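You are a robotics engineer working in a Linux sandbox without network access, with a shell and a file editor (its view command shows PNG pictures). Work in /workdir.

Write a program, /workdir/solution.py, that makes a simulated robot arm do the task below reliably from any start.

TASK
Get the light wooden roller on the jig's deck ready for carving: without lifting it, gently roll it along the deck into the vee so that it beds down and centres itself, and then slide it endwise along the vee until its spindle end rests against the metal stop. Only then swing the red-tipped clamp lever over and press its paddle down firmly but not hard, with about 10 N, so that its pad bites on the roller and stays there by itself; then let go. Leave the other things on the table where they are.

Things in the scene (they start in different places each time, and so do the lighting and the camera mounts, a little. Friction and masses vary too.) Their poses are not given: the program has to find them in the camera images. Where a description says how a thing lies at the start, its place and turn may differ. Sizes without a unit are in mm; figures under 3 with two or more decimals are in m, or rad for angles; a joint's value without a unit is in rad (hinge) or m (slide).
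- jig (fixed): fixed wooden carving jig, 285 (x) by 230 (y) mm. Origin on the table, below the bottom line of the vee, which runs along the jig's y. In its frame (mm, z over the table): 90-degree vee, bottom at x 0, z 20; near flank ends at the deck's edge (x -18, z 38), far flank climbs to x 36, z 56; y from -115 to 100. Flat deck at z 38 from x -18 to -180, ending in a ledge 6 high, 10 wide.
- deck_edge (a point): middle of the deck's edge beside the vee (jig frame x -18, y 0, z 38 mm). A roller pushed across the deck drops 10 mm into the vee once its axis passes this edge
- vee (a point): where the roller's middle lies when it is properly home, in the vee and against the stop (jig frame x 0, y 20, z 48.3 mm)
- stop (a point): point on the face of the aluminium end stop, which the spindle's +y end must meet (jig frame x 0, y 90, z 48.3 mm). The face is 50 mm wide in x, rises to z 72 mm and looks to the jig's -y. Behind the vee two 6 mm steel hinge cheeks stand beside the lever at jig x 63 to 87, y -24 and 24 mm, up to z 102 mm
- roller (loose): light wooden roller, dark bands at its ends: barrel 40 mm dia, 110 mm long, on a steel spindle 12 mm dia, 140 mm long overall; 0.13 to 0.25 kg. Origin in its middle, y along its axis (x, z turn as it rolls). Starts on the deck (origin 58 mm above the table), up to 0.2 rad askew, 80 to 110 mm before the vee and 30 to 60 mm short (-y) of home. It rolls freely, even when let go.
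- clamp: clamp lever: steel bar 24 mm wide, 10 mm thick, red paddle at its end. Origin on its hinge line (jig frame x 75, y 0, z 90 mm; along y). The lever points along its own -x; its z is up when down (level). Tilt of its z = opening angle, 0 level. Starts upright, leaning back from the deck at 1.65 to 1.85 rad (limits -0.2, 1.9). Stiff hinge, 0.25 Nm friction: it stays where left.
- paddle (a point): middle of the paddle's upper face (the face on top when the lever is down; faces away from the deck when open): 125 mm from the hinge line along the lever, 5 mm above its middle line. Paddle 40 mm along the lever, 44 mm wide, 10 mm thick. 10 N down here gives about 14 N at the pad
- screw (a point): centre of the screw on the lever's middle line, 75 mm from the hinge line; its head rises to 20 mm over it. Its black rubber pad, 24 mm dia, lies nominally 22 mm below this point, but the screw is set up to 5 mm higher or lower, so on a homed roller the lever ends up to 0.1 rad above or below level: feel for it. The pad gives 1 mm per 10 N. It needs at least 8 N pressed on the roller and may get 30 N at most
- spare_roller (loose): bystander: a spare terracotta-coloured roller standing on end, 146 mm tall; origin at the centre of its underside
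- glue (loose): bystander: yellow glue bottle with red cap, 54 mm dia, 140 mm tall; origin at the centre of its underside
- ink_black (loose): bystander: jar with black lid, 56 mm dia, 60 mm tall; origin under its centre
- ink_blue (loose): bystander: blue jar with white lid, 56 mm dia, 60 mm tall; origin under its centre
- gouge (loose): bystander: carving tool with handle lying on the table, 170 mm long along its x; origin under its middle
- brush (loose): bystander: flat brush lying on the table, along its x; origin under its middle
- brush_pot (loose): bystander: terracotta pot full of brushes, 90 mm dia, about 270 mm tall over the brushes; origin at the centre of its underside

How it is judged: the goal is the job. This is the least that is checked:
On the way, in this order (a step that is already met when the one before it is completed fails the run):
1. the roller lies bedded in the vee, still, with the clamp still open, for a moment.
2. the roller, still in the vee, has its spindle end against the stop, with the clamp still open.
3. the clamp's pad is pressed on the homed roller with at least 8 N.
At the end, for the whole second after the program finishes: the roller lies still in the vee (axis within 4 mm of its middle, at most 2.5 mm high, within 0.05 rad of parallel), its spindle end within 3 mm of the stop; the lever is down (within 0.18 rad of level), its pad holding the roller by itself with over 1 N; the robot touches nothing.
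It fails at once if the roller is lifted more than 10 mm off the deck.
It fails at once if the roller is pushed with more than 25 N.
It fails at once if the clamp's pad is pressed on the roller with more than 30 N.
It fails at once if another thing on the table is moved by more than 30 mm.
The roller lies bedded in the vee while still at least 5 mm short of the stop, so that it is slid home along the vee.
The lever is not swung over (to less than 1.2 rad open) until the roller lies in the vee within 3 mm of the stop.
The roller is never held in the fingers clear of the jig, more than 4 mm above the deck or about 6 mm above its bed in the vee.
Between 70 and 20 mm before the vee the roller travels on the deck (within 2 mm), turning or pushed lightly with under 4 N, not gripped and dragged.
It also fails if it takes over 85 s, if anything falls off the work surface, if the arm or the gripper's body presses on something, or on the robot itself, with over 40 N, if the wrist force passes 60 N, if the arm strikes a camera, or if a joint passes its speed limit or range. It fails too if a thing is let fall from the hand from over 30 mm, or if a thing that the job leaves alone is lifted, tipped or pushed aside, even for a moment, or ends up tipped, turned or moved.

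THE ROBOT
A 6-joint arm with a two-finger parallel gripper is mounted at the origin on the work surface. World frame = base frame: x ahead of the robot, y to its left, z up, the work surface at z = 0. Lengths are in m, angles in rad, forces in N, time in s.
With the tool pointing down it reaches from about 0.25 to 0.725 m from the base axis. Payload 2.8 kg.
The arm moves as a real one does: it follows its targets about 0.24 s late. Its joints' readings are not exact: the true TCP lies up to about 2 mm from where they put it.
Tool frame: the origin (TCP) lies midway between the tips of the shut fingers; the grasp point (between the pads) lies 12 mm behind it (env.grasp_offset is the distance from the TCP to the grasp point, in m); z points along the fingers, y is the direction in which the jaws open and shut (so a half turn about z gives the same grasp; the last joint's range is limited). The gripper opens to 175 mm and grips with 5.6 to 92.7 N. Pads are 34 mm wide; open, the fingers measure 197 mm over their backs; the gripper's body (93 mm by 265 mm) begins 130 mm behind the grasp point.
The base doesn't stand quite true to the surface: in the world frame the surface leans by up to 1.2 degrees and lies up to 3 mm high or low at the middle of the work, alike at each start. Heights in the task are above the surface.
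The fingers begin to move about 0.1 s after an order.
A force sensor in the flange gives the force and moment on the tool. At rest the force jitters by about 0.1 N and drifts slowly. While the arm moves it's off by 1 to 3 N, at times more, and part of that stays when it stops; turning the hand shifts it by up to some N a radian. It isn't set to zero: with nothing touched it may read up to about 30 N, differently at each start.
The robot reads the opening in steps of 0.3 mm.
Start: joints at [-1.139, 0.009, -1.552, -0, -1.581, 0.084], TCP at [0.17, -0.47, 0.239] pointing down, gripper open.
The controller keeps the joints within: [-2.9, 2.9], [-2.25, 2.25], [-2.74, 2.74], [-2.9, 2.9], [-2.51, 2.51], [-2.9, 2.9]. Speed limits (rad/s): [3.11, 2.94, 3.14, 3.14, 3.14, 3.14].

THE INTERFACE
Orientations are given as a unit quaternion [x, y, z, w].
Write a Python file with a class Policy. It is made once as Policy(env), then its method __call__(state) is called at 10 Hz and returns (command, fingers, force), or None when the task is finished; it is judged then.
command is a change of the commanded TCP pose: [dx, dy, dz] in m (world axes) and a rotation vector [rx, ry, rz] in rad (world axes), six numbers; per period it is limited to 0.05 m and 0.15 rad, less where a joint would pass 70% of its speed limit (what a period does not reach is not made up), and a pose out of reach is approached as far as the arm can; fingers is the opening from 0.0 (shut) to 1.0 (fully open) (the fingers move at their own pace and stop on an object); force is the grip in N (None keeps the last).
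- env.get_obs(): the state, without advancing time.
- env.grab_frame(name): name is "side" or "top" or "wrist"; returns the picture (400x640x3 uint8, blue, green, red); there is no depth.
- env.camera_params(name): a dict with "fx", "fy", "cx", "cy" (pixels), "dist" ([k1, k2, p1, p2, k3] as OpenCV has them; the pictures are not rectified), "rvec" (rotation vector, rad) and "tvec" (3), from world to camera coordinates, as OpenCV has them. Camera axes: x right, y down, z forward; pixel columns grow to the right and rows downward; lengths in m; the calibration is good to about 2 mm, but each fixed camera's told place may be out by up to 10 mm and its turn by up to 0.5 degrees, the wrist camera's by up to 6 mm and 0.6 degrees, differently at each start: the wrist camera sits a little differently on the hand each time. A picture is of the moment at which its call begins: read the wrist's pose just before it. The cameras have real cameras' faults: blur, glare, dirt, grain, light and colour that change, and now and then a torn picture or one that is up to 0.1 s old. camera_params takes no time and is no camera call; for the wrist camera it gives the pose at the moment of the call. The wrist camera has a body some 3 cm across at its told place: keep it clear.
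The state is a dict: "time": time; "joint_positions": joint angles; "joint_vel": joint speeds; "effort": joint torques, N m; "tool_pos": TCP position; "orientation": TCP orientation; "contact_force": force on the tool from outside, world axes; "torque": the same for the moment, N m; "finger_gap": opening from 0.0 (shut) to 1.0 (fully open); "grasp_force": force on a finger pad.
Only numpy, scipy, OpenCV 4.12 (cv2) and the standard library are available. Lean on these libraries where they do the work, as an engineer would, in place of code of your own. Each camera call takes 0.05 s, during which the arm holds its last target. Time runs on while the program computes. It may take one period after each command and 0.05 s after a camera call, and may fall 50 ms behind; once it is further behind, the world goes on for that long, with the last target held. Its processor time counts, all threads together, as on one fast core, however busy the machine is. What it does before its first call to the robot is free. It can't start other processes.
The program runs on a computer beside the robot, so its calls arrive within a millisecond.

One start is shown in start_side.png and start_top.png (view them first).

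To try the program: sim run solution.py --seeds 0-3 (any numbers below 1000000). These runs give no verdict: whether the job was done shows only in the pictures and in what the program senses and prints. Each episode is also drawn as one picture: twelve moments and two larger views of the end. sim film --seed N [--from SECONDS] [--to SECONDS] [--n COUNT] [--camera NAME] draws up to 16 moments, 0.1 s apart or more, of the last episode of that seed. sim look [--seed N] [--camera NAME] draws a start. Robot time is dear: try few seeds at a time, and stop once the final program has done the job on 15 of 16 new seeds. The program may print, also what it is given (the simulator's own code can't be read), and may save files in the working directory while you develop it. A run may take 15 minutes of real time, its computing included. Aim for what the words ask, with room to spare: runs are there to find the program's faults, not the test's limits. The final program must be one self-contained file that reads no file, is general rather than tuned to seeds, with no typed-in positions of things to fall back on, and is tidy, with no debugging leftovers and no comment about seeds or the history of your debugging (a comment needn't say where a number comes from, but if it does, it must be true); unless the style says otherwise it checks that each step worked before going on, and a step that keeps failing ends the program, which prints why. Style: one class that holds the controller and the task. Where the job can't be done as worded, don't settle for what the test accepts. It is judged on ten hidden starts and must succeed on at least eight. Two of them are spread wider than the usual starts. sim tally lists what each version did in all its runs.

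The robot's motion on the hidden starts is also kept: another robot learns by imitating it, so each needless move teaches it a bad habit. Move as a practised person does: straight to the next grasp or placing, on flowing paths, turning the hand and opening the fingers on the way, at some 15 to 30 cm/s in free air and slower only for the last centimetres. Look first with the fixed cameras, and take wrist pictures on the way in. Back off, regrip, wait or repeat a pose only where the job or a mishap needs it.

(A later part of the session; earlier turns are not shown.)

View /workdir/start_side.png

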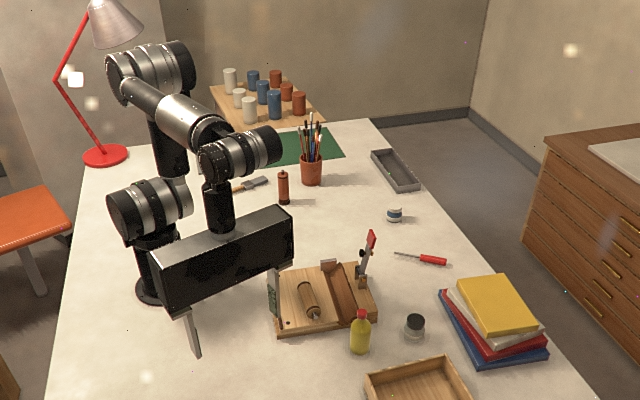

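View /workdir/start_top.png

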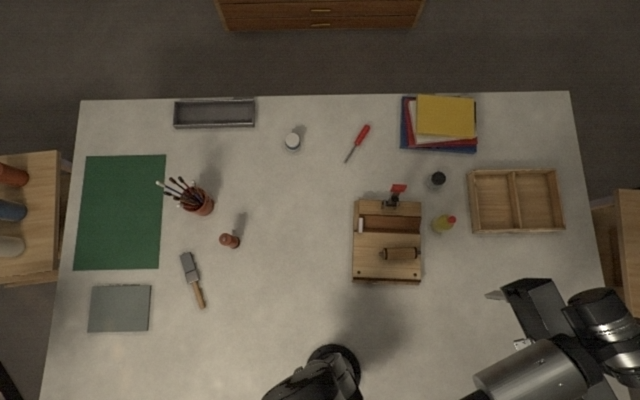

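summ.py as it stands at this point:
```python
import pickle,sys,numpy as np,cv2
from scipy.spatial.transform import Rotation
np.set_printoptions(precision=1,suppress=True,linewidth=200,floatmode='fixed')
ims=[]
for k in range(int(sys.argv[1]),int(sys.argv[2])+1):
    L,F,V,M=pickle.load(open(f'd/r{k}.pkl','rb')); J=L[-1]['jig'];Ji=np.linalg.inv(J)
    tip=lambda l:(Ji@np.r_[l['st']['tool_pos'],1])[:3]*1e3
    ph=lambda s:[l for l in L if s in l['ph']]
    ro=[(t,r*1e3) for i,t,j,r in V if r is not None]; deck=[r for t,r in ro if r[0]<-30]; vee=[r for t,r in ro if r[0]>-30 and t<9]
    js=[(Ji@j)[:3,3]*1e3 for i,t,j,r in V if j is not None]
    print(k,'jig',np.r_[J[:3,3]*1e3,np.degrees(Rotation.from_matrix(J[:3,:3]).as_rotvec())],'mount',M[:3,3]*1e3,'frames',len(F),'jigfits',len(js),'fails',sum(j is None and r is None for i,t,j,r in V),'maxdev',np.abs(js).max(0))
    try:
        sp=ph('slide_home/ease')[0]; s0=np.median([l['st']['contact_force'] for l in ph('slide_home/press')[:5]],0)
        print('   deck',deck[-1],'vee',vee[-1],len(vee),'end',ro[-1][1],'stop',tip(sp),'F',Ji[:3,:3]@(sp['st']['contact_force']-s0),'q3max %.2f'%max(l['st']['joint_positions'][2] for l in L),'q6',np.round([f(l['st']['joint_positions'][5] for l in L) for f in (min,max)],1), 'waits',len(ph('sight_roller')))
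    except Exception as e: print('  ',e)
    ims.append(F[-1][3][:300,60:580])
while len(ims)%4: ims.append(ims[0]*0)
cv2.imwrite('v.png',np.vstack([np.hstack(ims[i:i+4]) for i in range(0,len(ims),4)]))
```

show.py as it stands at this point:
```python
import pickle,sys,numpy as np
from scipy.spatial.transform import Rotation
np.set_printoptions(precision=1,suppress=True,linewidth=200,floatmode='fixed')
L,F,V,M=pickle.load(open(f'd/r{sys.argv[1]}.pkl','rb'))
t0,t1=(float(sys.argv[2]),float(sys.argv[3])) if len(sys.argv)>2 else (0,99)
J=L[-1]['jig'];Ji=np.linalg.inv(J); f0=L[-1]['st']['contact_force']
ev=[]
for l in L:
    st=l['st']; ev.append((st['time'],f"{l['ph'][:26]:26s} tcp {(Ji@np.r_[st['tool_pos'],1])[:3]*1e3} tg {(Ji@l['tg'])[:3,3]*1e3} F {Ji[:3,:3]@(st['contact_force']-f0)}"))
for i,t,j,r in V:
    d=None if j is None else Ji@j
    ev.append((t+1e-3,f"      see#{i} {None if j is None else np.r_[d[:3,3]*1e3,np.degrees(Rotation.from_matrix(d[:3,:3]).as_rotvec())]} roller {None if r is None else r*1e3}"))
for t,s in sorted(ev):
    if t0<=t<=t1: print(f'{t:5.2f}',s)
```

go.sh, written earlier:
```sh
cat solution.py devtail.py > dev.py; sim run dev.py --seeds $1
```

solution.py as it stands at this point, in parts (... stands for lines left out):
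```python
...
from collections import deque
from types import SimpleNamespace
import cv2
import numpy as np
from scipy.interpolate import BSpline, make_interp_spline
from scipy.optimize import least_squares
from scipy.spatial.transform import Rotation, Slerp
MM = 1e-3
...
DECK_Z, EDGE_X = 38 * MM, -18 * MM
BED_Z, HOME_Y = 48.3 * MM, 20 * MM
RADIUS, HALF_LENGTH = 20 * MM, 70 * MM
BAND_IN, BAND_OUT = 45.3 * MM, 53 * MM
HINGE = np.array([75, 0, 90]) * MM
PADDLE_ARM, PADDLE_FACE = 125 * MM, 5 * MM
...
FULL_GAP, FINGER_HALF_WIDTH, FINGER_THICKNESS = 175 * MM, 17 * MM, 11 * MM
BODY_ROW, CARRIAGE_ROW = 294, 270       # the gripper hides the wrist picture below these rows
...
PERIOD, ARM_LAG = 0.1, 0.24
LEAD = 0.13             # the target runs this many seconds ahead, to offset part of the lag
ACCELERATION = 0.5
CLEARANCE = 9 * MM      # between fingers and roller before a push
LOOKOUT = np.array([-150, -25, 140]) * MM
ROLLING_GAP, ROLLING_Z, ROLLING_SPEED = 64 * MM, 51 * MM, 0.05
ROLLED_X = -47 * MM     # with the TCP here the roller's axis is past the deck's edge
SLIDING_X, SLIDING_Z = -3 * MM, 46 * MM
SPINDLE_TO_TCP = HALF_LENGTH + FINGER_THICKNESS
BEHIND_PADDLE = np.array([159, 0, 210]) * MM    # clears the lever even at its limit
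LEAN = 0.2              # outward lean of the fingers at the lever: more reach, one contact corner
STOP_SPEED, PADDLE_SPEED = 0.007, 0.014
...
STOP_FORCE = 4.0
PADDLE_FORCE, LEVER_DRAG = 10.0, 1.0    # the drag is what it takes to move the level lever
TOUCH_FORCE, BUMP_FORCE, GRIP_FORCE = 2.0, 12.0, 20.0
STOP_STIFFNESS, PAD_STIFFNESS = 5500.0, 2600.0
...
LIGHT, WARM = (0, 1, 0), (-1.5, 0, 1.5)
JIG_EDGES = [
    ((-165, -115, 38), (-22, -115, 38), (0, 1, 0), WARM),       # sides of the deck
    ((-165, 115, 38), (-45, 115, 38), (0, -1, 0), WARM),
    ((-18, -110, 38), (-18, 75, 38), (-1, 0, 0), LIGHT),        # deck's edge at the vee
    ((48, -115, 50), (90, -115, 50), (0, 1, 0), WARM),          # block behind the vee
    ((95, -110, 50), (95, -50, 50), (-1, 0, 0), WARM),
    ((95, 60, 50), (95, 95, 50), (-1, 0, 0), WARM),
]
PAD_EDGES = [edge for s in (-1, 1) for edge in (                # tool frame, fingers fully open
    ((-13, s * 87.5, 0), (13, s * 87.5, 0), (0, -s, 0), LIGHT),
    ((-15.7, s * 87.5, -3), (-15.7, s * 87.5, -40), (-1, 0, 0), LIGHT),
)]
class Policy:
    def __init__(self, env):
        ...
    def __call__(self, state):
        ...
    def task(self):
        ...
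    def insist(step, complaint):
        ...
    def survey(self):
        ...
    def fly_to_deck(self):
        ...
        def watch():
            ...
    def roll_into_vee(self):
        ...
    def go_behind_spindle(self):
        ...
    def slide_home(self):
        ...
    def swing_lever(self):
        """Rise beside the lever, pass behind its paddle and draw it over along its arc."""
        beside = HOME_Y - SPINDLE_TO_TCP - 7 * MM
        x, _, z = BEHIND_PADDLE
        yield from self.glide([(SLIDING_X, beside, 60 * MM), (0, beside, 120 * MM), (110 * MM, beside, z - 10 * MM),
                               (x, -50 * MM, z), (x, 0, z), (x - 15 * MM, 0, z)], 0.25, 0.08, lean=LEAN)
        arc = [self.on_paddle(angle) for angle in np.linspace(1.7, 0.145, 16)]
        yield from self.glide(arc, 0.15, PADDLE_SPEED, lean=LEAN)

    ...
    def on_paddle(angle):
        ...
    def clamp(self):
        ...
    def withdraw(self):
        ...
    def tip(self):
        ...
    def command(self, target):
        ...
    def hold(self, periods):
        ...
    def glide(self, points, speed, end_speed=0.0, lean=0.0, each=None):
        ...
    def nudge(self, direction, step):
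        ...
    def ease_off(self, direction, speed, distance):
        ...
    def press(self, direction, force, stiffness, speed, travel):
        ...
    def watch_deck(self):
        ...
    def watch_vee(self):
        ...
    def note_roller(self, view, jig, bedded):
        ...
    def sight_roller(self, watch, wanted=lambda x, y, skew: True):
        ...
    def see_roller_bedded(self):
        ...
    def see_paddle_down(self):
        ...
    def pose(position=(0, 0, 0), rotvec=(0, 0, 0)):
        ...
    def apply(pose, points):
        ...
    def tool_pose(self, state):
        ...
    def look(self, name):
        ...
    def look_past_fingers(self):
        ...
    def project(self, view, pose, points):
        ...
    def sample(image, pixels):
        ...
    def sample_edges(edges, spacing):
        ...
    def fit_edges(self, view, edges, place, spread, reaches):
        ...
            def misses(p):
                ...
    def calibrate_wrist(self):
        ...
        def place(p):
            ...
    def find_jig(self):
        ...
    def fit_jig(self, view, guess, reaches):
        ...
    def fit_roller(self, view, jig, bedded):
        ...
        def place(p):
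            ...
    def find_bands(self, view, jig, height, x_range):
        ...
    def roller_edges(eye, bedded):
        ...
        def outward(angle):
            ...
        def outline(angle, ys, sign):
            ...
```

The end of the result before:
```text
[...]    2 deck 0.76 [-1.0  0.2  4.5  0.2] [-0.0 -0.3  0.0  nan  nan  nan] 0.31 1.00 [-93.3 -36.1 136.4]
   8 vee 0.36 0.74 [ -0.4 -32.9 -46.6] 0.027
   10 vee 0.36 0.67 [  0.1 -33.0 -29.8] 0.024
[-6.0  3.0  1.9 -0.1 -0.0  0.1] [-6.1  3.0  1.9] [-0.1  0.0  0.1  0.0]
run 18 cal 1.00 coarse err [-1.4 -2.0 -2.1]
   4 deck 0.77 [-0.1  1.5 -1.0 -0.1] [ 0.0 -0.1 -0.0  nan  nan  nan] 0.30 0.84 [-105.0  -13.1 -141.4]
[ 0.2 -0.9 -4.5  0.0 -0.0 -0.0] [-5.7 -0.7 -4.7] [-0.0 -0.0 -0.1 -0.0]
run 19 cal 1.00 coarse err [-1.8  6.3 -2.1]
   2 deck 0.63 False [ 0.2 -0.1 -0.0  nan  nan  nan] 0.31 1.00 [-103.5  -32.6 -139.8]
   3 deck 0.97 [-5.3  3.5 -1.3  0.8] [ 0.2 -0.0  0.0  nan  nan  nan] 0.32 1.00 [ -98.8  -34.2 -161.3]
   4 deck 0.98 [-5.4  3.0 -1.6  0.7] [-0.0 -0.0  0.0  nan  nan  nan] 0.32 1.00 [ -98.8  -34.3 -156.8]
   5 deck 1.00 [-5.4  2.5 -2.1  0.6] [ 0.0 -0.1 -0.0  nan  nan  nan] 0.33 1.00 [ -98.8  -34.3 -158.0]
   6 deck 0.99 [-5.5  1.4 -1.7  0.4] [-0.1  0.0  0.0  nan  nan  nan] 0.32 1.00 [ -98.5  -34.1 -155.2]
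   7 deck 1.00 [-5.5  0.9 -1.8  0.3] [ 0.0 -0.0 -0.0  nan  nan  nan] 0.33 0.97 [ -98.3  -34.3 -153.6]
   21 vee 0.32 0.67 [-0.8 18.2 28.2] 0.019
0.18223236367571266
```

```bash
cd /workdir; sed -i 's/np.linspace(1.7, 0.145, 16)/np.linspace(1.7, 0.135, 16)/' solution.py; sh go.sh 10-12 | grep -v drawn;  sh go.sh 6 | grep -v drawn; python3 summ.py 20 23; python3 show.py 21 5 10 | cut -c1-125; cat solution.py
```

```text
seed 10: ran (18.7 s)
  peaks (forces smoothed over 0.04 s; joint_speed as a share of its limit): {'wrist_N': 10.93, 'joint_speed': 0.24}
  printed:
    Paddle pressed with 10.2 N, lever at -0.09 rad.
    Done: the roller is clamped in the vee against the stop.
    log 22
seed 11: ran (17.82 s, 0.07 s of it while the program computed)
  peaks (forces smoothed over 0.04 s; joint_speed as a share of its limit): {'wrist_N': 11.81, 'joint_speed': 0.29}
  printed:
    Paddle pressed with 11.4 N, lever at -0.03 rad.
    Done: the roller is clamped in the vee against the stop.
    log 20
seed 12: ran (19.3 s, 0.05 s of it while the program computed)
  peaks (forces smoothed over 0.04 s; joint_speed as a share of its limit): {'wrist_N': 10.89, 'joint_speed': 0.28}
  printed:
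    Paddle pressed with 10.0 N, lever at -0.07 rad.
    Done: the roller is clamped in the vee against the stop.
    log 21
3 run
seed 6: ran (16.65 s)
  peaks (forces smoothed over 0.04 s; joint_speed as a share of its limit): {'wrist_N': 11.45, 'joint_speed': 0.29}
  printed:
    Paddle pressed with 10.2 N, lever at 0.04 rad.
    Done: the roller is clamped in the vee against the stop.
    log 23
1 run
20 jig [535.0  47.5   0.9   0.0   0.0 -16.0] mount [-6.0  3.0  1.9] frames 13 jigfits 6 fails 0 maxdev [0.3 0.9 0.4]
   deck [-104.7  -12.3 -148.0] vee [  1.0 -12.8  -5.9] 2 end [ 0.9 18.7  0.6] stop [ -2.5 -61.3  46.6] F [-1.5 -6.6  2.6] q3max -1.29 q6 [0.1 0.6] waits 4
21 jig [559.9 105.3   2.6   0.0   0.0 -11.1] mount [ 0.2 -0.9 -4.5] frames 13 jigfits 5 fails 1 maxdev [0.6 1.3 0.4]
   deck [ -98.2  -34.2 -153.2] vee [  0.8 -33.8   2.5] 2 end [ -0.5  18.6 -24.8] stop [ -2.9 -61.7  46.6] F [ 1.5 -7.1  1.0] q3max -1.17 q6 [0.1 0.6] waits 4
22 jig [576.4 -71.4   2.5   0.0   0.0 -12.0] mount [-4.6 -4.1  2.4] frames 14 jigfits 7 fails 0 maxdev [0.2 1.3 1.6]
   deck [-93.7 -36.5 137.1] vee [  0.4 -32.7   9.2] 2 end [ 0.5 19.0  1.2] stop [ -2.9 -61.3  46.6] F [-0.1 -6.7 -0.5] q3max -1.08 q6 [-0.1  0.2] waits 4
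23 jig [502.6  36.8   1.2   0.0   0.0  -4.3] mount [-2.1  1.7 -4.8] frames 13 jigfits 5 fails 1 maxdev [0.4 1.8 0.3]
   deck [-79.8 -21.7 -67.1] vee [  1.2 -21.0   1.1] 2 end [ -1.0  18.7 -34.0] stop [ -2.7 -61.9  46.8] F [ 0.1 -6.6 -0.5] q3max -1.38 q6 [0.0 0.3] waits 4
 5.05 insist/roll_into_vee/glide tcp [-78.0 -34.5  51.7] tg [-61.9 -34.4  51.0] F [-1.3  0.3  0.8]
 5.15 insist/roll_into_vee/glide tcp [-72.8 -34.4  51.7] tg [-56.9 -34.4  51.0] F [-1.7  0.5  0.6]
 5.25 insist/roll_into_vee/glide tcp [-67.5 -34.2  51.7] tg [-51.9 -34.4  51.0] F [-0.9  0.1  0.6]
 5.35 insist/roll_into_vee/glide tcp [-62.4 -34.2  51.7] tg [-46.9 -34.4  51.0] F [-1.0  0.0  0.3]
 5.45 insist/roll_into_vee/glide tcp [-57.8 -34.4  51.7] tg [-43.4 -34.4  51.0] F [-1.2 -0.4 -0.1]
 5.55 insist/roll_into_vee/glide tcp [-53.1 -34.5  51.7] tg [-46.9 -34.4  51.0] F [-1.2  0.4  0.6]
 5.65 insist/roll_into_vee/see_r tcp [-48.8 -34.6  51.6] tg [-47.0 -34.4  51.0] F [ 0.0  0.0 -0.8]
 5.75 insist/roll_into_vee/see_r tcp [-47.2 -34.8  51.3] tg [-47.0 -34.4  51.0] F [-0.4 -0.1 -0.3]
 5.75       see#8 None roller [ -0.1 -34.2  -1.0]
 5.90 go_behind_spindle/glide    tcp [-47.0 -34.8  51.5] tg [-47.0 -43.7  51.0] F [-0.5  0.0 -0.6]
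 5.90       see#9 None roller [  0.8 -33.8   2.5]
 6.05 go_behind_spindle/glide    tcp [-46.8 -35.0  51.6] tg [-46.9 -57.7  51.0] F [-0.7  0.8 -0.0]
 6.15 go_behind_spindle/glide    tcp [-46.0 -37.7  51.6] tg [-46.5 -76.6  51.0] F [-0.3  0.4  0.7]
 6.25 go_behind_spindle/glide    tcp [-46.2 -45.6  51.2] tg [-45.9 -91.7  51.0] F [-1.2  1.7 -0.1]
 6.35 go_behind_spindle/glide    tcp [-46.7 -58.4  51.2] tg [ -44.9 -106.7   51.0] F [ 0.4  0.4 -0.4]
 6.45 go_behind_spindle/glide    tcp [-46.5 -73.2  51.6] tg [ -42.9 -121.5   51.0] F [ 0.5 -0.1 -1.4]
 6.55 go_behind_spindle/glide    tcp [-45.9 -88.1  51.9] tg [ -40.3 -128.0   51.0] F [-2.1  0.2 -0.7]
 6.65 go_behind_spindle/glide    tcp [ -44.3 -102.5   51.9] tg [ -36.9 -128.1   51.0] F [-0.1 -1.6  1.4]
 6.75 go_behind_spindle/glide    tcp [ -42.5 -114.3   51.9] tg [ -31.3 -123.8   50.9] F [-0.0 -0.4  1.6]
 6.85 go_behind_spindle/glide    tcp [ -40.8 -121.6   51.9] tg [ -17.7 -123.8   49.3] F [-0.8 -0.1  0.0]
 6.95 go_behind_spindle/glide    tcp [ -36.9 -123.8   52.2] tg [  -1.8 -123.8   45.9] F [-0.6  0.9 -0.0]
 7.05 go_behind_spindle/glide    tcp [ -28.8 -123.6   52.0] tg [   1.2 -118.7   45.2] F [-0.1  0.7 -0.8]
 7.15 go_behind_spindle/glide    tcp [ -18.0 -123.3   50.2] tg [  -0.6 -111.1   45.6] F [-1.1 -1.1  0.3]
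 7.25 go_behind_spindle/glide    tcp [  -9.4 -122.0   47.4] tg [  -3.0 -108.2   46.0] F [-0.3 -0.1  0.7]
 7.35 insist/slide_home/glide    tcp [  -4.8 -120.0   45.9] tg [  -3.0 -102.0   46.0] F [ 0.6 -0.7  0.3]
 7.45 insist/slide_home/glide    tcp [  -3.1 -115.7   46.0] tg [ -3.0 -97.0  46.0] F [ 0.5 -1.1  0.8]
 7.55 insist/slide_home/glide    tcp [  -2.4 -110.2   46.7] tg [ -3.0 -92.0  46.0] F [ 1.0 -0.5 -0.4]
 7.65 insist/slide_home/glide    tcp [  -2.1 -104.5   47.0] tg [ -3.0 -87.0  46.0] F [-0.7 -0.7  0.4]
 7.75 insist/slide_home/glide    tcp [ -2.0 -99.1  46.9] tg [ -3.0 -82.0  46.0] F [-0.9 -0.8  0.8]
 7.85 insist/slide_home/glide    tcp [ -2.0 -93.9  46.9] tg [ -3.0 -77.0  46.0] F [ 0.2 -1.1  0.9]
 7.95 insist/slide_home/glide    tcp [ -2.1 -88.9  46.8] tg [ -3.0 -72.0  46.0] F [ 0.2 -0.9  0.8]
 8.05 insist/slide_home/glide    tcp [ -2.4 -84.0  46.7] tg [ -3.0 -67.0  46.0] F [-0.4 -1.1  0.3]
 8.15 insist/slide_home/glide    tcp [ -2.5 -79.0  46.7] tg [ -3.0 -62.0  46.0] F [-0.7 -1.2  0.3]
 8.25 insist/slide_home/glide    tcp [ -2.6 -74.0  46.6] tg [ -3.0 -63.7  46.0] F [ 1.2 -0.6  0.5]
 8.35 insist/slide_home/press    tcp [ -2.7 -69.3  46.6] tg [ -3.0 -64.4  46.0] F [ 0.1 -0.6  0.8]
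 8.45 insist/slide_home/press    tcp [ -2.8 -66.3  46.6] tg [ -3.0 -63.7  46.0] F [0.4 0.0 0.7]
 8.55 insist/slide_home/press    tcp [ -2.8 -65.3  46.6] tg [ -3.0 -63.0  46.0] F [-0.0 -0.6  0.4]
 8.65 insist/slide_home/press    tcp [ -2.8 -64.9  46.6] tg [ -3.0 -62.3  46.0] F [ 0.1 -0.7  0.2]
 8.75 insist/slide_home/press    tcp [ -2.8 -64.4  46.6] tg [ -3.0 -61.6  46.0] F [ 0.3 -0.1 -0.1]
 8.85 insist/slide_home/press    tcp [ -2.8 -63.7  46.6] tg [ -3.0 -60.9  46.0] F [ 0.1 -0.7 -0.2]
 8.95 insist/slide_home/press    tcp [ -2.8 -63.0  46.6] tg [ -3.0 -60.2  46.0] F [-0.2 -1.0  0.1]
 9.05 insist/slide_home/press    tcp [ -2.8 -62.2  46.6] tg [ -3.0 -59.5  46.0] F [ 0.1 -0.2  0.3]
 9.15 insist/slide_home/press    tcp [ -2.9 -61.7  46.6] tg [ -3.0 -61.1  46.0] F [ 1.7 -6.8  1.2]
 9.25 insist/slide_home/press    tcp [ -2.9 -61.7  46.6] tg [ -3.0 -61.1  46.0] F [ 1.4 -7.9  1.5]
 9.35 insist/slide_home/ease_off tcp [ -2.9 -61.7  46.6] tg [ -3.0 -64.1  46.0] F [ 1.5 -7.6  1.5]
 9.45 insist/slide_home/ease_off tcp [ -2.9 -61.7  46.6] tg [ -3.0 -67.1  46.0] F [ 1.5 -7.7  1.3]
 9.55 insist/slide_home/ease_off tcp [ -2.9 -61.7  46.6] tg [ -3.0 -70.1  46.0] F [ 1.8 -7.7  1.6]
 9.65 swing_lever/glide          tcp [ -2.7 -62.3  46.6] tg [ -2.8 -68.4  61.8] F [-0.4  0.9  0.5]
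 9.75 swing_lever/glide          tcp [ -2.7 -64.7  46.5] tg [ -2.2 -67.7  78.8] F [ 0.4  0.3 -0.8]
 9.85 swing_lever/glide          tcp [ -4.4 -67.4  50.2] tg [ -1.1 -67.7 100.7] F [-1.2 -0.3 -1.9]
 9.95 swing_lever/glide          tcp [ -4.5 -68.3  60.9] tg [  1.2 -68.0 110.4] F [-0.4 -0.2 -0.7]
"""Roll a wooden roller into a jig's vee, slide it against the stop and clamp it.

The top camera finds the jig roughly. The wrist camera, calibrated on the fingers, refines
the jig's pose on the way in and watches the roller. The stop and the clamp are met by feel.
Poses are 4x4 matrices; points are in the jig's frame and in metres unless said otherwise.
"""
from collections import deque
from types import SimpleNamespace

import cv2
import numpy as np
from scipy.interpolate import BSpline, make_interp_spline
from scipy.optimize import least_squares
from scipy.spatial.transform import Rotation, Slerp

MM = 1e-3

# Jig, roller and clamp.
DECK_Z, EDGE_X = 38 * MM, -18 * MM
BED_Z, HOME_Y = 48.3 * MM, 20 * MM
RADIUS, HALF_LENGTH = 20 * MM, 70 * MM
BAND_IN, BAND_OUT = 45.3 * MM, 53 * MM
HINGE = np.array([75, 0, 90]) * MM
PADDLE_ARM, PADDLE_FACE = 125 * MM, 5 * MM

# Fingers.
FULL_GAP, FINGER_HALF_WIDTH, FINGER_THICKNESS = 175 * MM, 17 * MM, 11 * MM
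BODY_ROW, CARRIAGE_ROW = 294, 270       # the gripper hides the wrist picture below these rows

# Motion.
PERIOD, ARM_LAG = 0.1, 0.24
LEAD = 0.13             # the target runs this many seconds ahead, to offset part of the lag
ACCELERATION = 0.5
CLEARANCE = 9 * MM      # between fingers and roller before a push
LOOKOUT = np.array([-150, -25, 140]) * MM
ROLLING_GAP, ROLLING_Z, ROLLING_SPEED = 64 * MM, 51 * MM, 0.05
ROLLED_X = -47 * MM     # with the TCP here the roller's axis is past the deck's edge
SLIDING_X, SLIDING_Z = -3 * MM, 46 * MM
SPINDLE_TO_TCP = HALF_LENGTH + FINGER_THICKNESS
BEHIND_PADDLE = np.array([159, 0, 210]) * MM    # clears the lever even at its limit
LEAN = 0.2              # outward lean of the fingers at the lever: more reach, one contact corner
STOP_SPEED, PADDLE_SPEED = 0.007, 0.014

# Forces (N) and stiffnesses as felt through the arm (N/m).
STOP_FORCE = 4.0
PADDLE_FORCE, LEVER_DRAG = 10.0, 1.0    # the drag is what it takes to move the level lever
TOUCH_FORCE, BUMP_FORCE, GRIP_FORCE = 2.0, 12.0, 20.0
STOP_STIFFNESS, PAD_STIFFNESS = 5500.0, 2600.0

# Edges as (one end, other end, direction in which the cue rises, cue), in mm.
# A cue weights the relative changes of blue, green and red.
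LIGHT, WARM = (0, 1, 0), (-1.5, 0, 1.5)
JIG_EDGES = [
    ((-165, -115, 38), (-22, -115, 38), (0, 1, 0), WARM),       # sides of the deck
    ((-165, 115, 38), (-45, 115, 38), (0, -1, 0), WARM),
    ((-18, -110, 38), (-18, 75, 38), (-1, 0, 0), LIGHT),        # deck's edge at the vee
    ((48, -115, 50), (90, -115, 50), (0, 1, 0), WARM),          # block behind the vee
    ((95, -110, 50), (95, -50, 50), (-1, 0, 0), WARM),
    ((95, 60, 50), (95, 95, 50), (-1, 0, 0), WARM),
]
PAD_EDGES = [edge for s in (-1, 1) for edge in (                # tool frame, fingers fully open
    ((-13, s * 87.5, 0), (13, s * 87.5, 0), (0, -s, 0), LIGHT),
    ((-15.7, s * 87.5, -3), (-15.7, s * 87.5, -40), (-1, 0, 0), LIGHT),
)]


class Policy:
    def __init__(self, env):
        self.env = env
        self.jig_edges = self.sample_edges(JIG_EDGES, 5)
        self.pad_edges = self.sample_edges(PAD_EDGES, 2)
        self.mount_error, self.calibrated = np.eye(4), False
        self.jig = None
        self.jig_sightings = deque(maxlen=7)
        self.roller_sightings = deque(maxlen=2)
        self.lever_angle = None
        self.forces = deque(maxlen=12)
        self.state = env.get_obs()
        self.reference = self.tool_pose(self.state)     # where the hand is meant to be
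        self.target = self.reference.copy()             # what the arm has been told
        self.speed, self.opening = 0.0, 1.0
        self.steps = self.task()

    def __call__(self, state):
        self.state = state
        self.forces.append(np.array(state["contact_force"]))
        return next(self.steps, None)

    # -------------------------------------------------------------------- task

    def task(self):
        try:
            yield from self.insist(self.survey, "the top camera does not find the jig")
            yield from self.fly_to_deck()
            yield from self.insist(self.roll_into_vee, "the roller does not lie in the vee")
            yield from self.go_behind_spindle()
            yield from self.insist(self.slide_home, "the roller does not reach the stop")
            yield from self.swing_lever()
            yield from self.insist(self.clamp, "the clamp does not bite on the roller")
            yield from self.withdraw()
            print("Done: the roller is clamped in the vee against the stop.")
        except RuntimeError as reason:
            print(f"Stopped: {reason}.")
            self.reference = self.tool_pose(self.state)
            yield from self.hold(3)

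    @staticmethod
    def insist(step, complaint):
        """Run a step until it reports success, three times at most."""
        for _ in range(3):
            if (yield from step()):
                return
        raise RuntimeError(complaint)

    def survey(self):
        self.jig = self.find_jig()
        if self.jig is None:
            yield from self.hold(3)
        return self.jig is not None

    def fly_to_deck(self):
        """Fly in over the back of the deck, calibrating the wrist camera first and using it on the last stretch."""
        def watch():
            if not self.calibrated:
                self.calibrate_wrist()
                return
            self.opening = ROLLING_GAP / FULL_GAP
            if np.linalg.norm((self.tip() - LOOKOUT)[:2]) < 0.11:
                self.watch_deck()

        yield from self.glide([LOOKOUT + (0, 0, 80 * MM), LOOKOUT], 0.3, 0.13, each=watch)
        if not self.calibrated:
            raise RuntimeError("the wrist camera cannot make out the finger pads")

    def roll_into_vee(self):
        """Come down behind the roller and roll it ahead of the two parted fingers until it drops."""
        if not (yield from self.sight_roller(self.watch_deck)):
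            raise RuntimeError("the roller cannot be found on the deck")
        x, y, skew = self.roller_sightings[-1]
        behind = x - RADIUS - FINGER_HALF_WIDTH - abs(skew) * (ROLLING_GAP / 2 + FINGER_THICKNESS) - CLEARANCE
        yield from self.glide([(behind, y, 110 * MM), (behind, y, 75 * MM)], 0.15, 0.08, each=self.watch_deck)
        yield from self.glide([(behind, y, ROLLING_Z), (behind + CLEARANCE, y, ROLLING_Z)], 0.08, ROLLING_SPEED)
        yield from self.glide([(ROLLED_X, y, ROLLING_Z)], ROLLING_SPEED)
        if (yield from self.see_roller_bedded()):
            return True
        yield from self.glide([(ROLLED_X - 10 * MM, y, 120 * MM), (ROLLED_X - 40 * MM, y, 120 * MM)], 0.15)
        if (yield from self.see_roller_bedded()):
            return True
        self.roller_sightings.clear()
        yield from self.glide([LOOKOUT], 0.15)
        return False

    def go_behind_spindle(self):
        """Shut the fingers while going round the roller's free end into the vee."""
        touching = self.roller_sightings[-1][1] - SPINDLE_TO_TCP
        y = touching - CLEARANCE
        self.opening = 0.0
        yield from self.glide([(ROLLED_X, y, ROLLING_Z), (-30 * MM, y, ROLLING_Z), (SLIDING_X, y, SLIDING_Z),
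                               (SLIDING_X, touching, SLIDING_Z)], 0.15, 0.04)

    def slide_home(self):
        """Push the spindle's end until the stop is felt, and check that it is felt at the right place."""
        home = HOME_Y - SPINDLE_TO_TCP
        if self.tip()[1] < home - 10 * MM:
            yield from self.glide([(SLIDING_X, home - 4 * MM, SLIDING_Z)], 0.05, STOP_SPEED)
        pressed = yield from self.press((0, 1, 0), STOP_FORCE, STOP_STIFFNESS, STOP_SPEED, 14 * MM)
        arrived = pressed and abs(self.tip()[1] - home) < 3.5 * MM
        yield from self.ease_off((0, -1, 0), 0.03, 0.3 * MM)
< truncated lines 254-343 >
...e RuntimeError("the hand ran into something")

    def nudge(self, direction, step):
        self.reference[:3, 3] += self.jig[:3, :3] @ direction * step
        self.speed = abs(step) / PERIOD
        return self.command(self.reference)

    def ease_off(self, direction, speed, distance):
        """Unload a contact gradually. The joints stick at first, so go by the measured movement."""
        start = self.tip()
        for _ in range(20):
            yield self.nudge(direction, speed * PERIOD)
            if (self.tip() - start) @ direction > distance:
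                break
        self.forces = deque([self.forces[-1]], self.forces.maxlen)

    def press(self, direction, force, stiffness, speed, travel):
        """Creep along direction until the resistance has risen by force and stays there.

        The rise counts from the readings just before contact, which takes out the sensor's drift.
        Returns whether the force was reached within the given travel.
        """
        axis = self.jig[:3, :3] @ direction
        free = deque([-reading @ axis for reading in list(self.forces)[-3:]], maxlen=9)
        pending = speed * ARM_LAG       # ordered, but not yet carried out by the arm
        steady = 0
        for _ in range(int(travel / speed / PERIOD) + 20):
            reading = -self.forces[-1] @ axis
            rise = reading - np.median(free)
            step = speed * PERIOD
            if rise < TOUCH_FORCE:
                free.append(reading)
            else:
                step = min(step, 0.8 * ((force - rise) / stiffness - pending))
            steady = steady + 1 if rise > force - 0.6 else 0
            travel -= step
            if steady == 3 or travel < 0:
                break
            pending = pending * (1 - PERIOD / ARM_LAG) + step
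            yield self.nudge(direction, step)
        return steady > 0

    # ---------------------------------------------------------------- watching

    def watch_deck(self):
        """Take a wrist picture and add it to what is known of the jig and of the roller on its deck."""
        view = self.look_past_fingers()
        known = len(self.jig_sightings) > 2
        jig = self.fit_jig(view, self.jig, (14, 4) if known else (30, 10, 3))
        if jig is not None:
            self.jig_sightings.append(np.r_[jig[:3, 3], Rotation.from_matrix(jig[:3, :3]).as_rotvec()])
            self.jig = self.pose(*np.split(np.median(self.jig_sightings, axis=0), 2))
        if jig is not None or known:
            self.note_roller(view, self.jig if jig is None else jig, bedded=False)

    def watch_vee(self):
        self.note_roller(self.look_past_fingers(), self.jig, bedded=True)

    def note_roller(self, view, jig, bedded):
        roller = self.fit_roller(view, jig, bedded)
        if roller is not None:
            self.roller_sightings.append(roller)

    def sight_roller(self, watch, wanted=lambda x, y, skew: True):
        """Look until two sightings in a row show the roller still and as wanted; returns whether they do."""
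        seen = self.roller_sightings
        for _ in range(12):
            if len(seen) == 2 and np.all(np.abs(seen[1] - seen[0]) < (2 * MM, 2 * MM, 0.04)) and wanted(*seen[1]):
                return True
            yield from self.hold(1)
            watch()
        return False

    def see_roller_bedded(self):
        self.roller_sightings.clear()
        return (yield from self.sight_roller(self.watch_vee, lambda x, y, skew: abs(x) < 4 * MM and abs(skew) < 0.05))

    def see_paddle_down(self):
        """Whether the part of the paddle's place that the fingers leave in view is red."""
        view = self.look_past_fingers()
        face = np.mgrid[-130:-109:5, -20:21:2, 5:6].reshape(3, 1, -1).transpose(1, 2, 0) * MM
        pixels = self.project(view, self.jig @ self.pose(HINGE, (0, self.lever_angle, 0)), face)
        _, green, red = self.sample(view.image, pixels)[self.sample(view.clear, pixels) > 0].T
        return np.count_nonzero(red > 1.5 * green) > red.size / 2

    # ---------------------------------------------------------------- geometry

    @staticmethod
    def pose(position=(0, 0, 0), rotvec=(0, 0, 0)):
        matrix = np.eye(4)
        matrix[:3, :3] = cv2.Rodrigues(np.array(rotvec, float))[0]
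        matrix[:3, 3] = position
        return matrix

    @staticmethod
    def apply(pose, points):
        return np.asarray(points) @ pose[:3, :3].T + pose[:3, 3]

    def tool_pose(self, state):
        return self.pose(state["tool_pos"], Rotation.from_quat(state["orientation"]).as_rotvec())

    # ------------------------------------------------------------------ vision

    def look(self, name):
        """An undistorted picture, with its camera and what is hidden in it."""
        state, params = self.env.get_obs(), self.env.camera_params(name)
        picture = self.env.grab_frame(name)
        lens = np.array([[params["fx"], 0, params["cx"]], [0, params["fy"], params["cy"]], [0, 0, 1]])
        picture = cv2.undistort(picture, lens, np.asarray(params["dist"]))
        view = SimpleNamespace(
            image=cv2.GaussianBlur(picture.astype(np.float32), (0, 0), 0.8) + 8,
            lens=lens, camera=self.pose(params["tvec"], params["rvec"]), tool=self.tool_pose(state),
            clear=np.zeros(picture.shape[:2], np.uint8))
        view.clear[5:-5, 5:-5] = 1
        if name == "wrist":
            view.camera = view.camera @ view.tool @ self.mount_error @ np.linalg.inv(view.tool)
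            view.clear[BODY_ROW:] = 0
        view.gap = state["finger_gap"] * FULL_GAP
        return view

    def look_past_fingers(self):
        view = self.look("wrist")
        view.clear[CARRIAGE_ROW:] = 0
        for side in (-1, 1):
            box = [(x, side * (view.gap / 2 + y), z)
                   for x in (-20 * MM, 20 * MM) for y in (-3 * MM, 15 * MM) for z in (3 * MM, -130 * MM)]
            outline = cv2.convexHull(self.project(view, view.tool, box).astype(np.int32))
            cv2.fillConvexPoly(view.clear, outline, 0)
        return view

    def project(self, view, pose, points):
        rays = self.apply(view.camera @ pose, points) @ view.lens.T
        return rays[..., :2] / rays[..., 2:]

    @staticmethod
    def sample(image, pixels):
        """Image values at an (n, m, 2) array of pixel positions."""
        return cv2.remap(image, pixels.astype(np.float32), None, cv2.INTER_LINEAR,
                         borderMode=cv2.BORDER_REPLICATE)

    @staticmethod
    def sample_edges(edges, spacing):
        """Rows of (point, tangent, rising direction, cue) along straight edges."""
        rows = []
        for start, end, rising, cue in edges:
            along = np.subtract(end, start)
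            length = np.linalg.norm(along)
            rows += [(point * MM, along / length, rising, cue)
                     for point in np.linspace(start, end, int(length / spacing) + 1)]
        return np.array(rows, float)

    def fit_edges(self, view, edges, place, spread, reaches):
        """Fit the parameters of the pose place(parameters) so that the edges lie on the picture's.

        spread is the prior uncertainty of each parameter, reaches the search distances in pixels.
        Returns the pose and the share of the visible edge points that agree with it.
        """
        points, tangents, rising, cues = edges.transpose(1, 0, 2)
        scaled = np.zeros(len(spread))
        for reach in reaches:
            pose = place(scaled * spread)
            pixels = self.project(view, pose, points)
            normals = (self.project(view, pose, points + MM * tangents) - pixels)[:, ::-1] * (1, -1)
            towards = self.project(view, pose, points + MM * rising) - pixels
            normals *= np.copysign(1 / np.linalg.norm(normals, axis=1), (normals * towards).sum(1))[:, None]
            steps = np.arange(-reach - 1, reach + 1.1, 0.25)
            lines = pixels[:, None] + steps[:, None] * normals[:, None]
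            colours = self.sample(view.image, lines)
            profiles = np.einsum("nsc,nc->ns", colours, cues / colours.mean(1))
            clear = self.sample(view.clear, lines) > 0
            slopes = (profiles[:, 8:] - profiles[:, :-8]) * (clear[:, 8:] & clear[:, :-8])
            visible = clear[:, len(steps) // 2]
            seen = visible & (slopes.max(1) > 0.05)
            if seen.sum() < 12:
                return pose, 0.0
            normals, model = normals[seen], points[seen]
            found = pixels[seen] + steps[4 + slopes[seen].argmax(1), None] * normals

            def misses(p):
                return ((self.project(view, place(p * spread), model) - found) * normals).sum(1)

            scaled = least_squares(lambda p: np.r_[misses(p), p], scaled, loss="soft_l1",
                                   f_scale=max(0.5, reach / 10), max_nfev=12, ftol=1e-3).x
        return place(scaled * spread), (np.abs(misses(scaled)) < 1.5).sum() / visible.sum()

    def calibrate_wrist(self):
        """Find how the wrist camera really sits on the hand from its picture of the open finger pads."""
        view = self.look("wrist")
        lens_place = np.linalg.inv(view.camera @ view.tool)
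        spread = np.array([4 * MM] * 3 + [0.002] * 3)

        def place(p):
            return view.tool @ lens_place @ self.pose(p[:3], p[3:]) @ np.linalg.inv(lens_place)

        pose, share = self.fit_edges(view, self.pad_edges, place, spread, (18, 8, 3))
        if share > 0.85:
            self.mount_error, self.calibrated = np.linalg.inv(view.tool) @ pose, True

    def find_jig(self):
        """Rough pose of the jig from the top camera: a wooden slab with a dark red stripe."""
        view = self.look("top")
        cell, half = 6 * MM, 36
        xs, ys = np.arange(0.05, 0.95, cell), np.arange(-0.6, 0.6, cell)
        grid = np.stack(np.broadcast_arrays(xs[:, None], ys, DECK_Z), -1)
        plan = np.log(self.sample(view.image, self.project(view, np.eye(4), grid)))
        blue, green, red = cv2.split(plan - np.median(plan[::3, ::3], axis=(0, 1)))
        wood = np.clip((red - blue) / 0.3, 0, 1)
        features = cv2.merge([wood, wood * np.clip((red - green) / 0.4, 0, 1), wood * np.clip(-green, 0, 1)])
        offsets = grid[:2 * half + 1, :2 * half + 1] - grid[half, half]
        middle = np.array([-47.5 * MM, 0, 0])
        best, jig = 0.6, None
        for yaw in np.arange(-0.8, 0.81, 0.08):
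            turn = self.pose(rotvec=(0, 0, yaw))[:3, :3]
            x, y, _ = np.moveaxis(offsets @ turn + middle, -1, 0) / MM
            slab = (x > -190) & (x < 95) & (abs(y) < 115)
            vee = (x > -18) & (x < 40) & (y > -115) & (y < 95)
            template = np.dstack([slab, 0.25 * slab + 0.6 * vee, 0.3 * slab + 0.6 * vee]).astype(np.float32)
            _, score, _, (j, i) = cv2.minMaxLoc(cv2.matchTemplate(features, template, cv2.TM_CCOEFF_NORMED))
            if score > best:
                best, jig = score, self.pose((xs[i + half], ys[j + half], 0) - turn @ middle, (0, 0, yaw))
        return jig

    def fit_jig(self, view, guess, reaches):
        """The jig's pose in a wrist picture, or None. The table's slight lean is ignored."""
        spread = np.array([20 * MM, 20 * MM, 10 * MM, 0.06])
        pose, share = self.fit_edges(view, self.jig_edges,
                                     lambda p: guess @ self.pose(p[:3], (0, 0, p[3])), spread, reaches)
        return pose if share > 0.7 else None

    def fit_roller(self, view, jig, bedded):
        """The roller's (x, y, skew) in the vee or on the deck, or None."""
        height, x_range = (BED_Z, (-8 * MM, 8 * MM)) if bedded else (DECK_Z + RADIUS, (-145 * MM, EDGE_X))
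        guess = self.find_bands(view, jig, height, x_range)
        if guess is None:
            return None

        def place(p):
            x, y, skew = guess + p
            return jig @ self.pose((x, y, height), (0, 0, skew))

        edges = self.roller_edges(np.linalg.inv(view.camera @ place(0))[:3, 3], bedded)
        pose, share = self.fit_edges(view, edges, place, np.array([5 * MM, 5 * MM, 0.1]), (8, 3))
        local = np.linalg.inv(jig) @ pose
        return np.array([*local[:2, 3], np.arctan2(local[1, 0], local[0, 0])]) if share > 0.55 else None

    def find_bands(self, view, jig, height, x_range):
        """Rough (x, y, skew) of the roller: where both of its dark bands border on the light barrel."""
        cell, half_x, half_y = 2 * MM, 18, 32
        xs = np.arange(x_range[0] - half_x * cell, x_range[1] + half_x * cell, cell)
        ys = np.arange(-85 * MM - half_y * cell, 30 * MM + half_y * cell, cell)
        grid = np.stack(np.broadcast_arrays(xs[:, None], ys, height + 0.8 * RADIUS), -1)
        pixels = self.project(view, jig, grid)
        plan, clear = np.log(self.sample(view.image, pixels)[..., 1]), self.sample(view.clear, pixels)
        rises = cv2.Sobel(plan, cv2.CV_32F, 1, 0, scale=0.25) * cv2.erode(clear, None)
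        rises = np.clip(rises, -0.4, 0.4)
        offsets = grid[:2 * half_x + 1, :2 * half_y + 1] - grid[half_x, half_y]
        best, guess = 0.05, None
        for skew in np.arange(-0.36, 0.37, 0.06):
            x, y, _ = np.moveaxis(offsets @ self.pose(rotvec=(0, 0, skew))[:3, :3], -1, 0)
            contrasts = []
            for side in (-1, 1):
                border = ((abs(x) < RADIUS) * np.maximum(1 - abs(y - side * BAND_IN) / (3 * MM), 0)).astype(np.float32)
                contrasts.append(cv2.matchTemplate(rises, -side * border / border.sum(), cv2.TM_CCORR))
            _, score, _, (j, i) = cv2.minMaxLoc(np.sqrt(np.maximum(contrasts, 0).prod(0)))
            if score > best:
                best, guess = score, np.array([xs[i + half_x], ys[j + half_y], skew])
        return guess

    @staticmethod
    def roller_edges(eye, bedded):
        """Edge rows of the roller as seen from a point in its frame: the bands' inner borders, and the
        outline of the bands against the light deck or, on the far side in the dark vee, of the barrel."""
        facing = np.arctan2(eye[0], eye[2])
        rim = np.arccos(RADIUS / np.hypot(eye[0], eye[2]))
        across_band = np.linspace(BAND_IN + 2 * MM, BAND_OUT - 2 * MM, 4)

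        def outward(angle):
            return np.array([np.sin(angle), 0, np.cos(angle)])

        def outline(angle, ys, sign):
            return [(RADIUS * outward(angle) + (0, y, 0), (0, 1, 0), sign * outward(angle), LIGHT) for y in ys]

        rows = []
        for side in (-1, 1):
            rows += [(RADIUS * outward(a) + (0, side * BAND_IN, 0), outward(a + np.pi / 2), (0, -side, 0), LIGHT)
                     for a in facing + np.linspace(-1, 1, 11)]
            rows += outline(facing - rim, side * across_band, 1)
            if bedded:
                rows += outline(facing + rim, side * np.linspace(5 * MM, BAND_IN - 3 * MM, 8), -1)
            else:
                rows += outline(facing + rim, side * across_band, 1)
        return np.array(rows, float)
```

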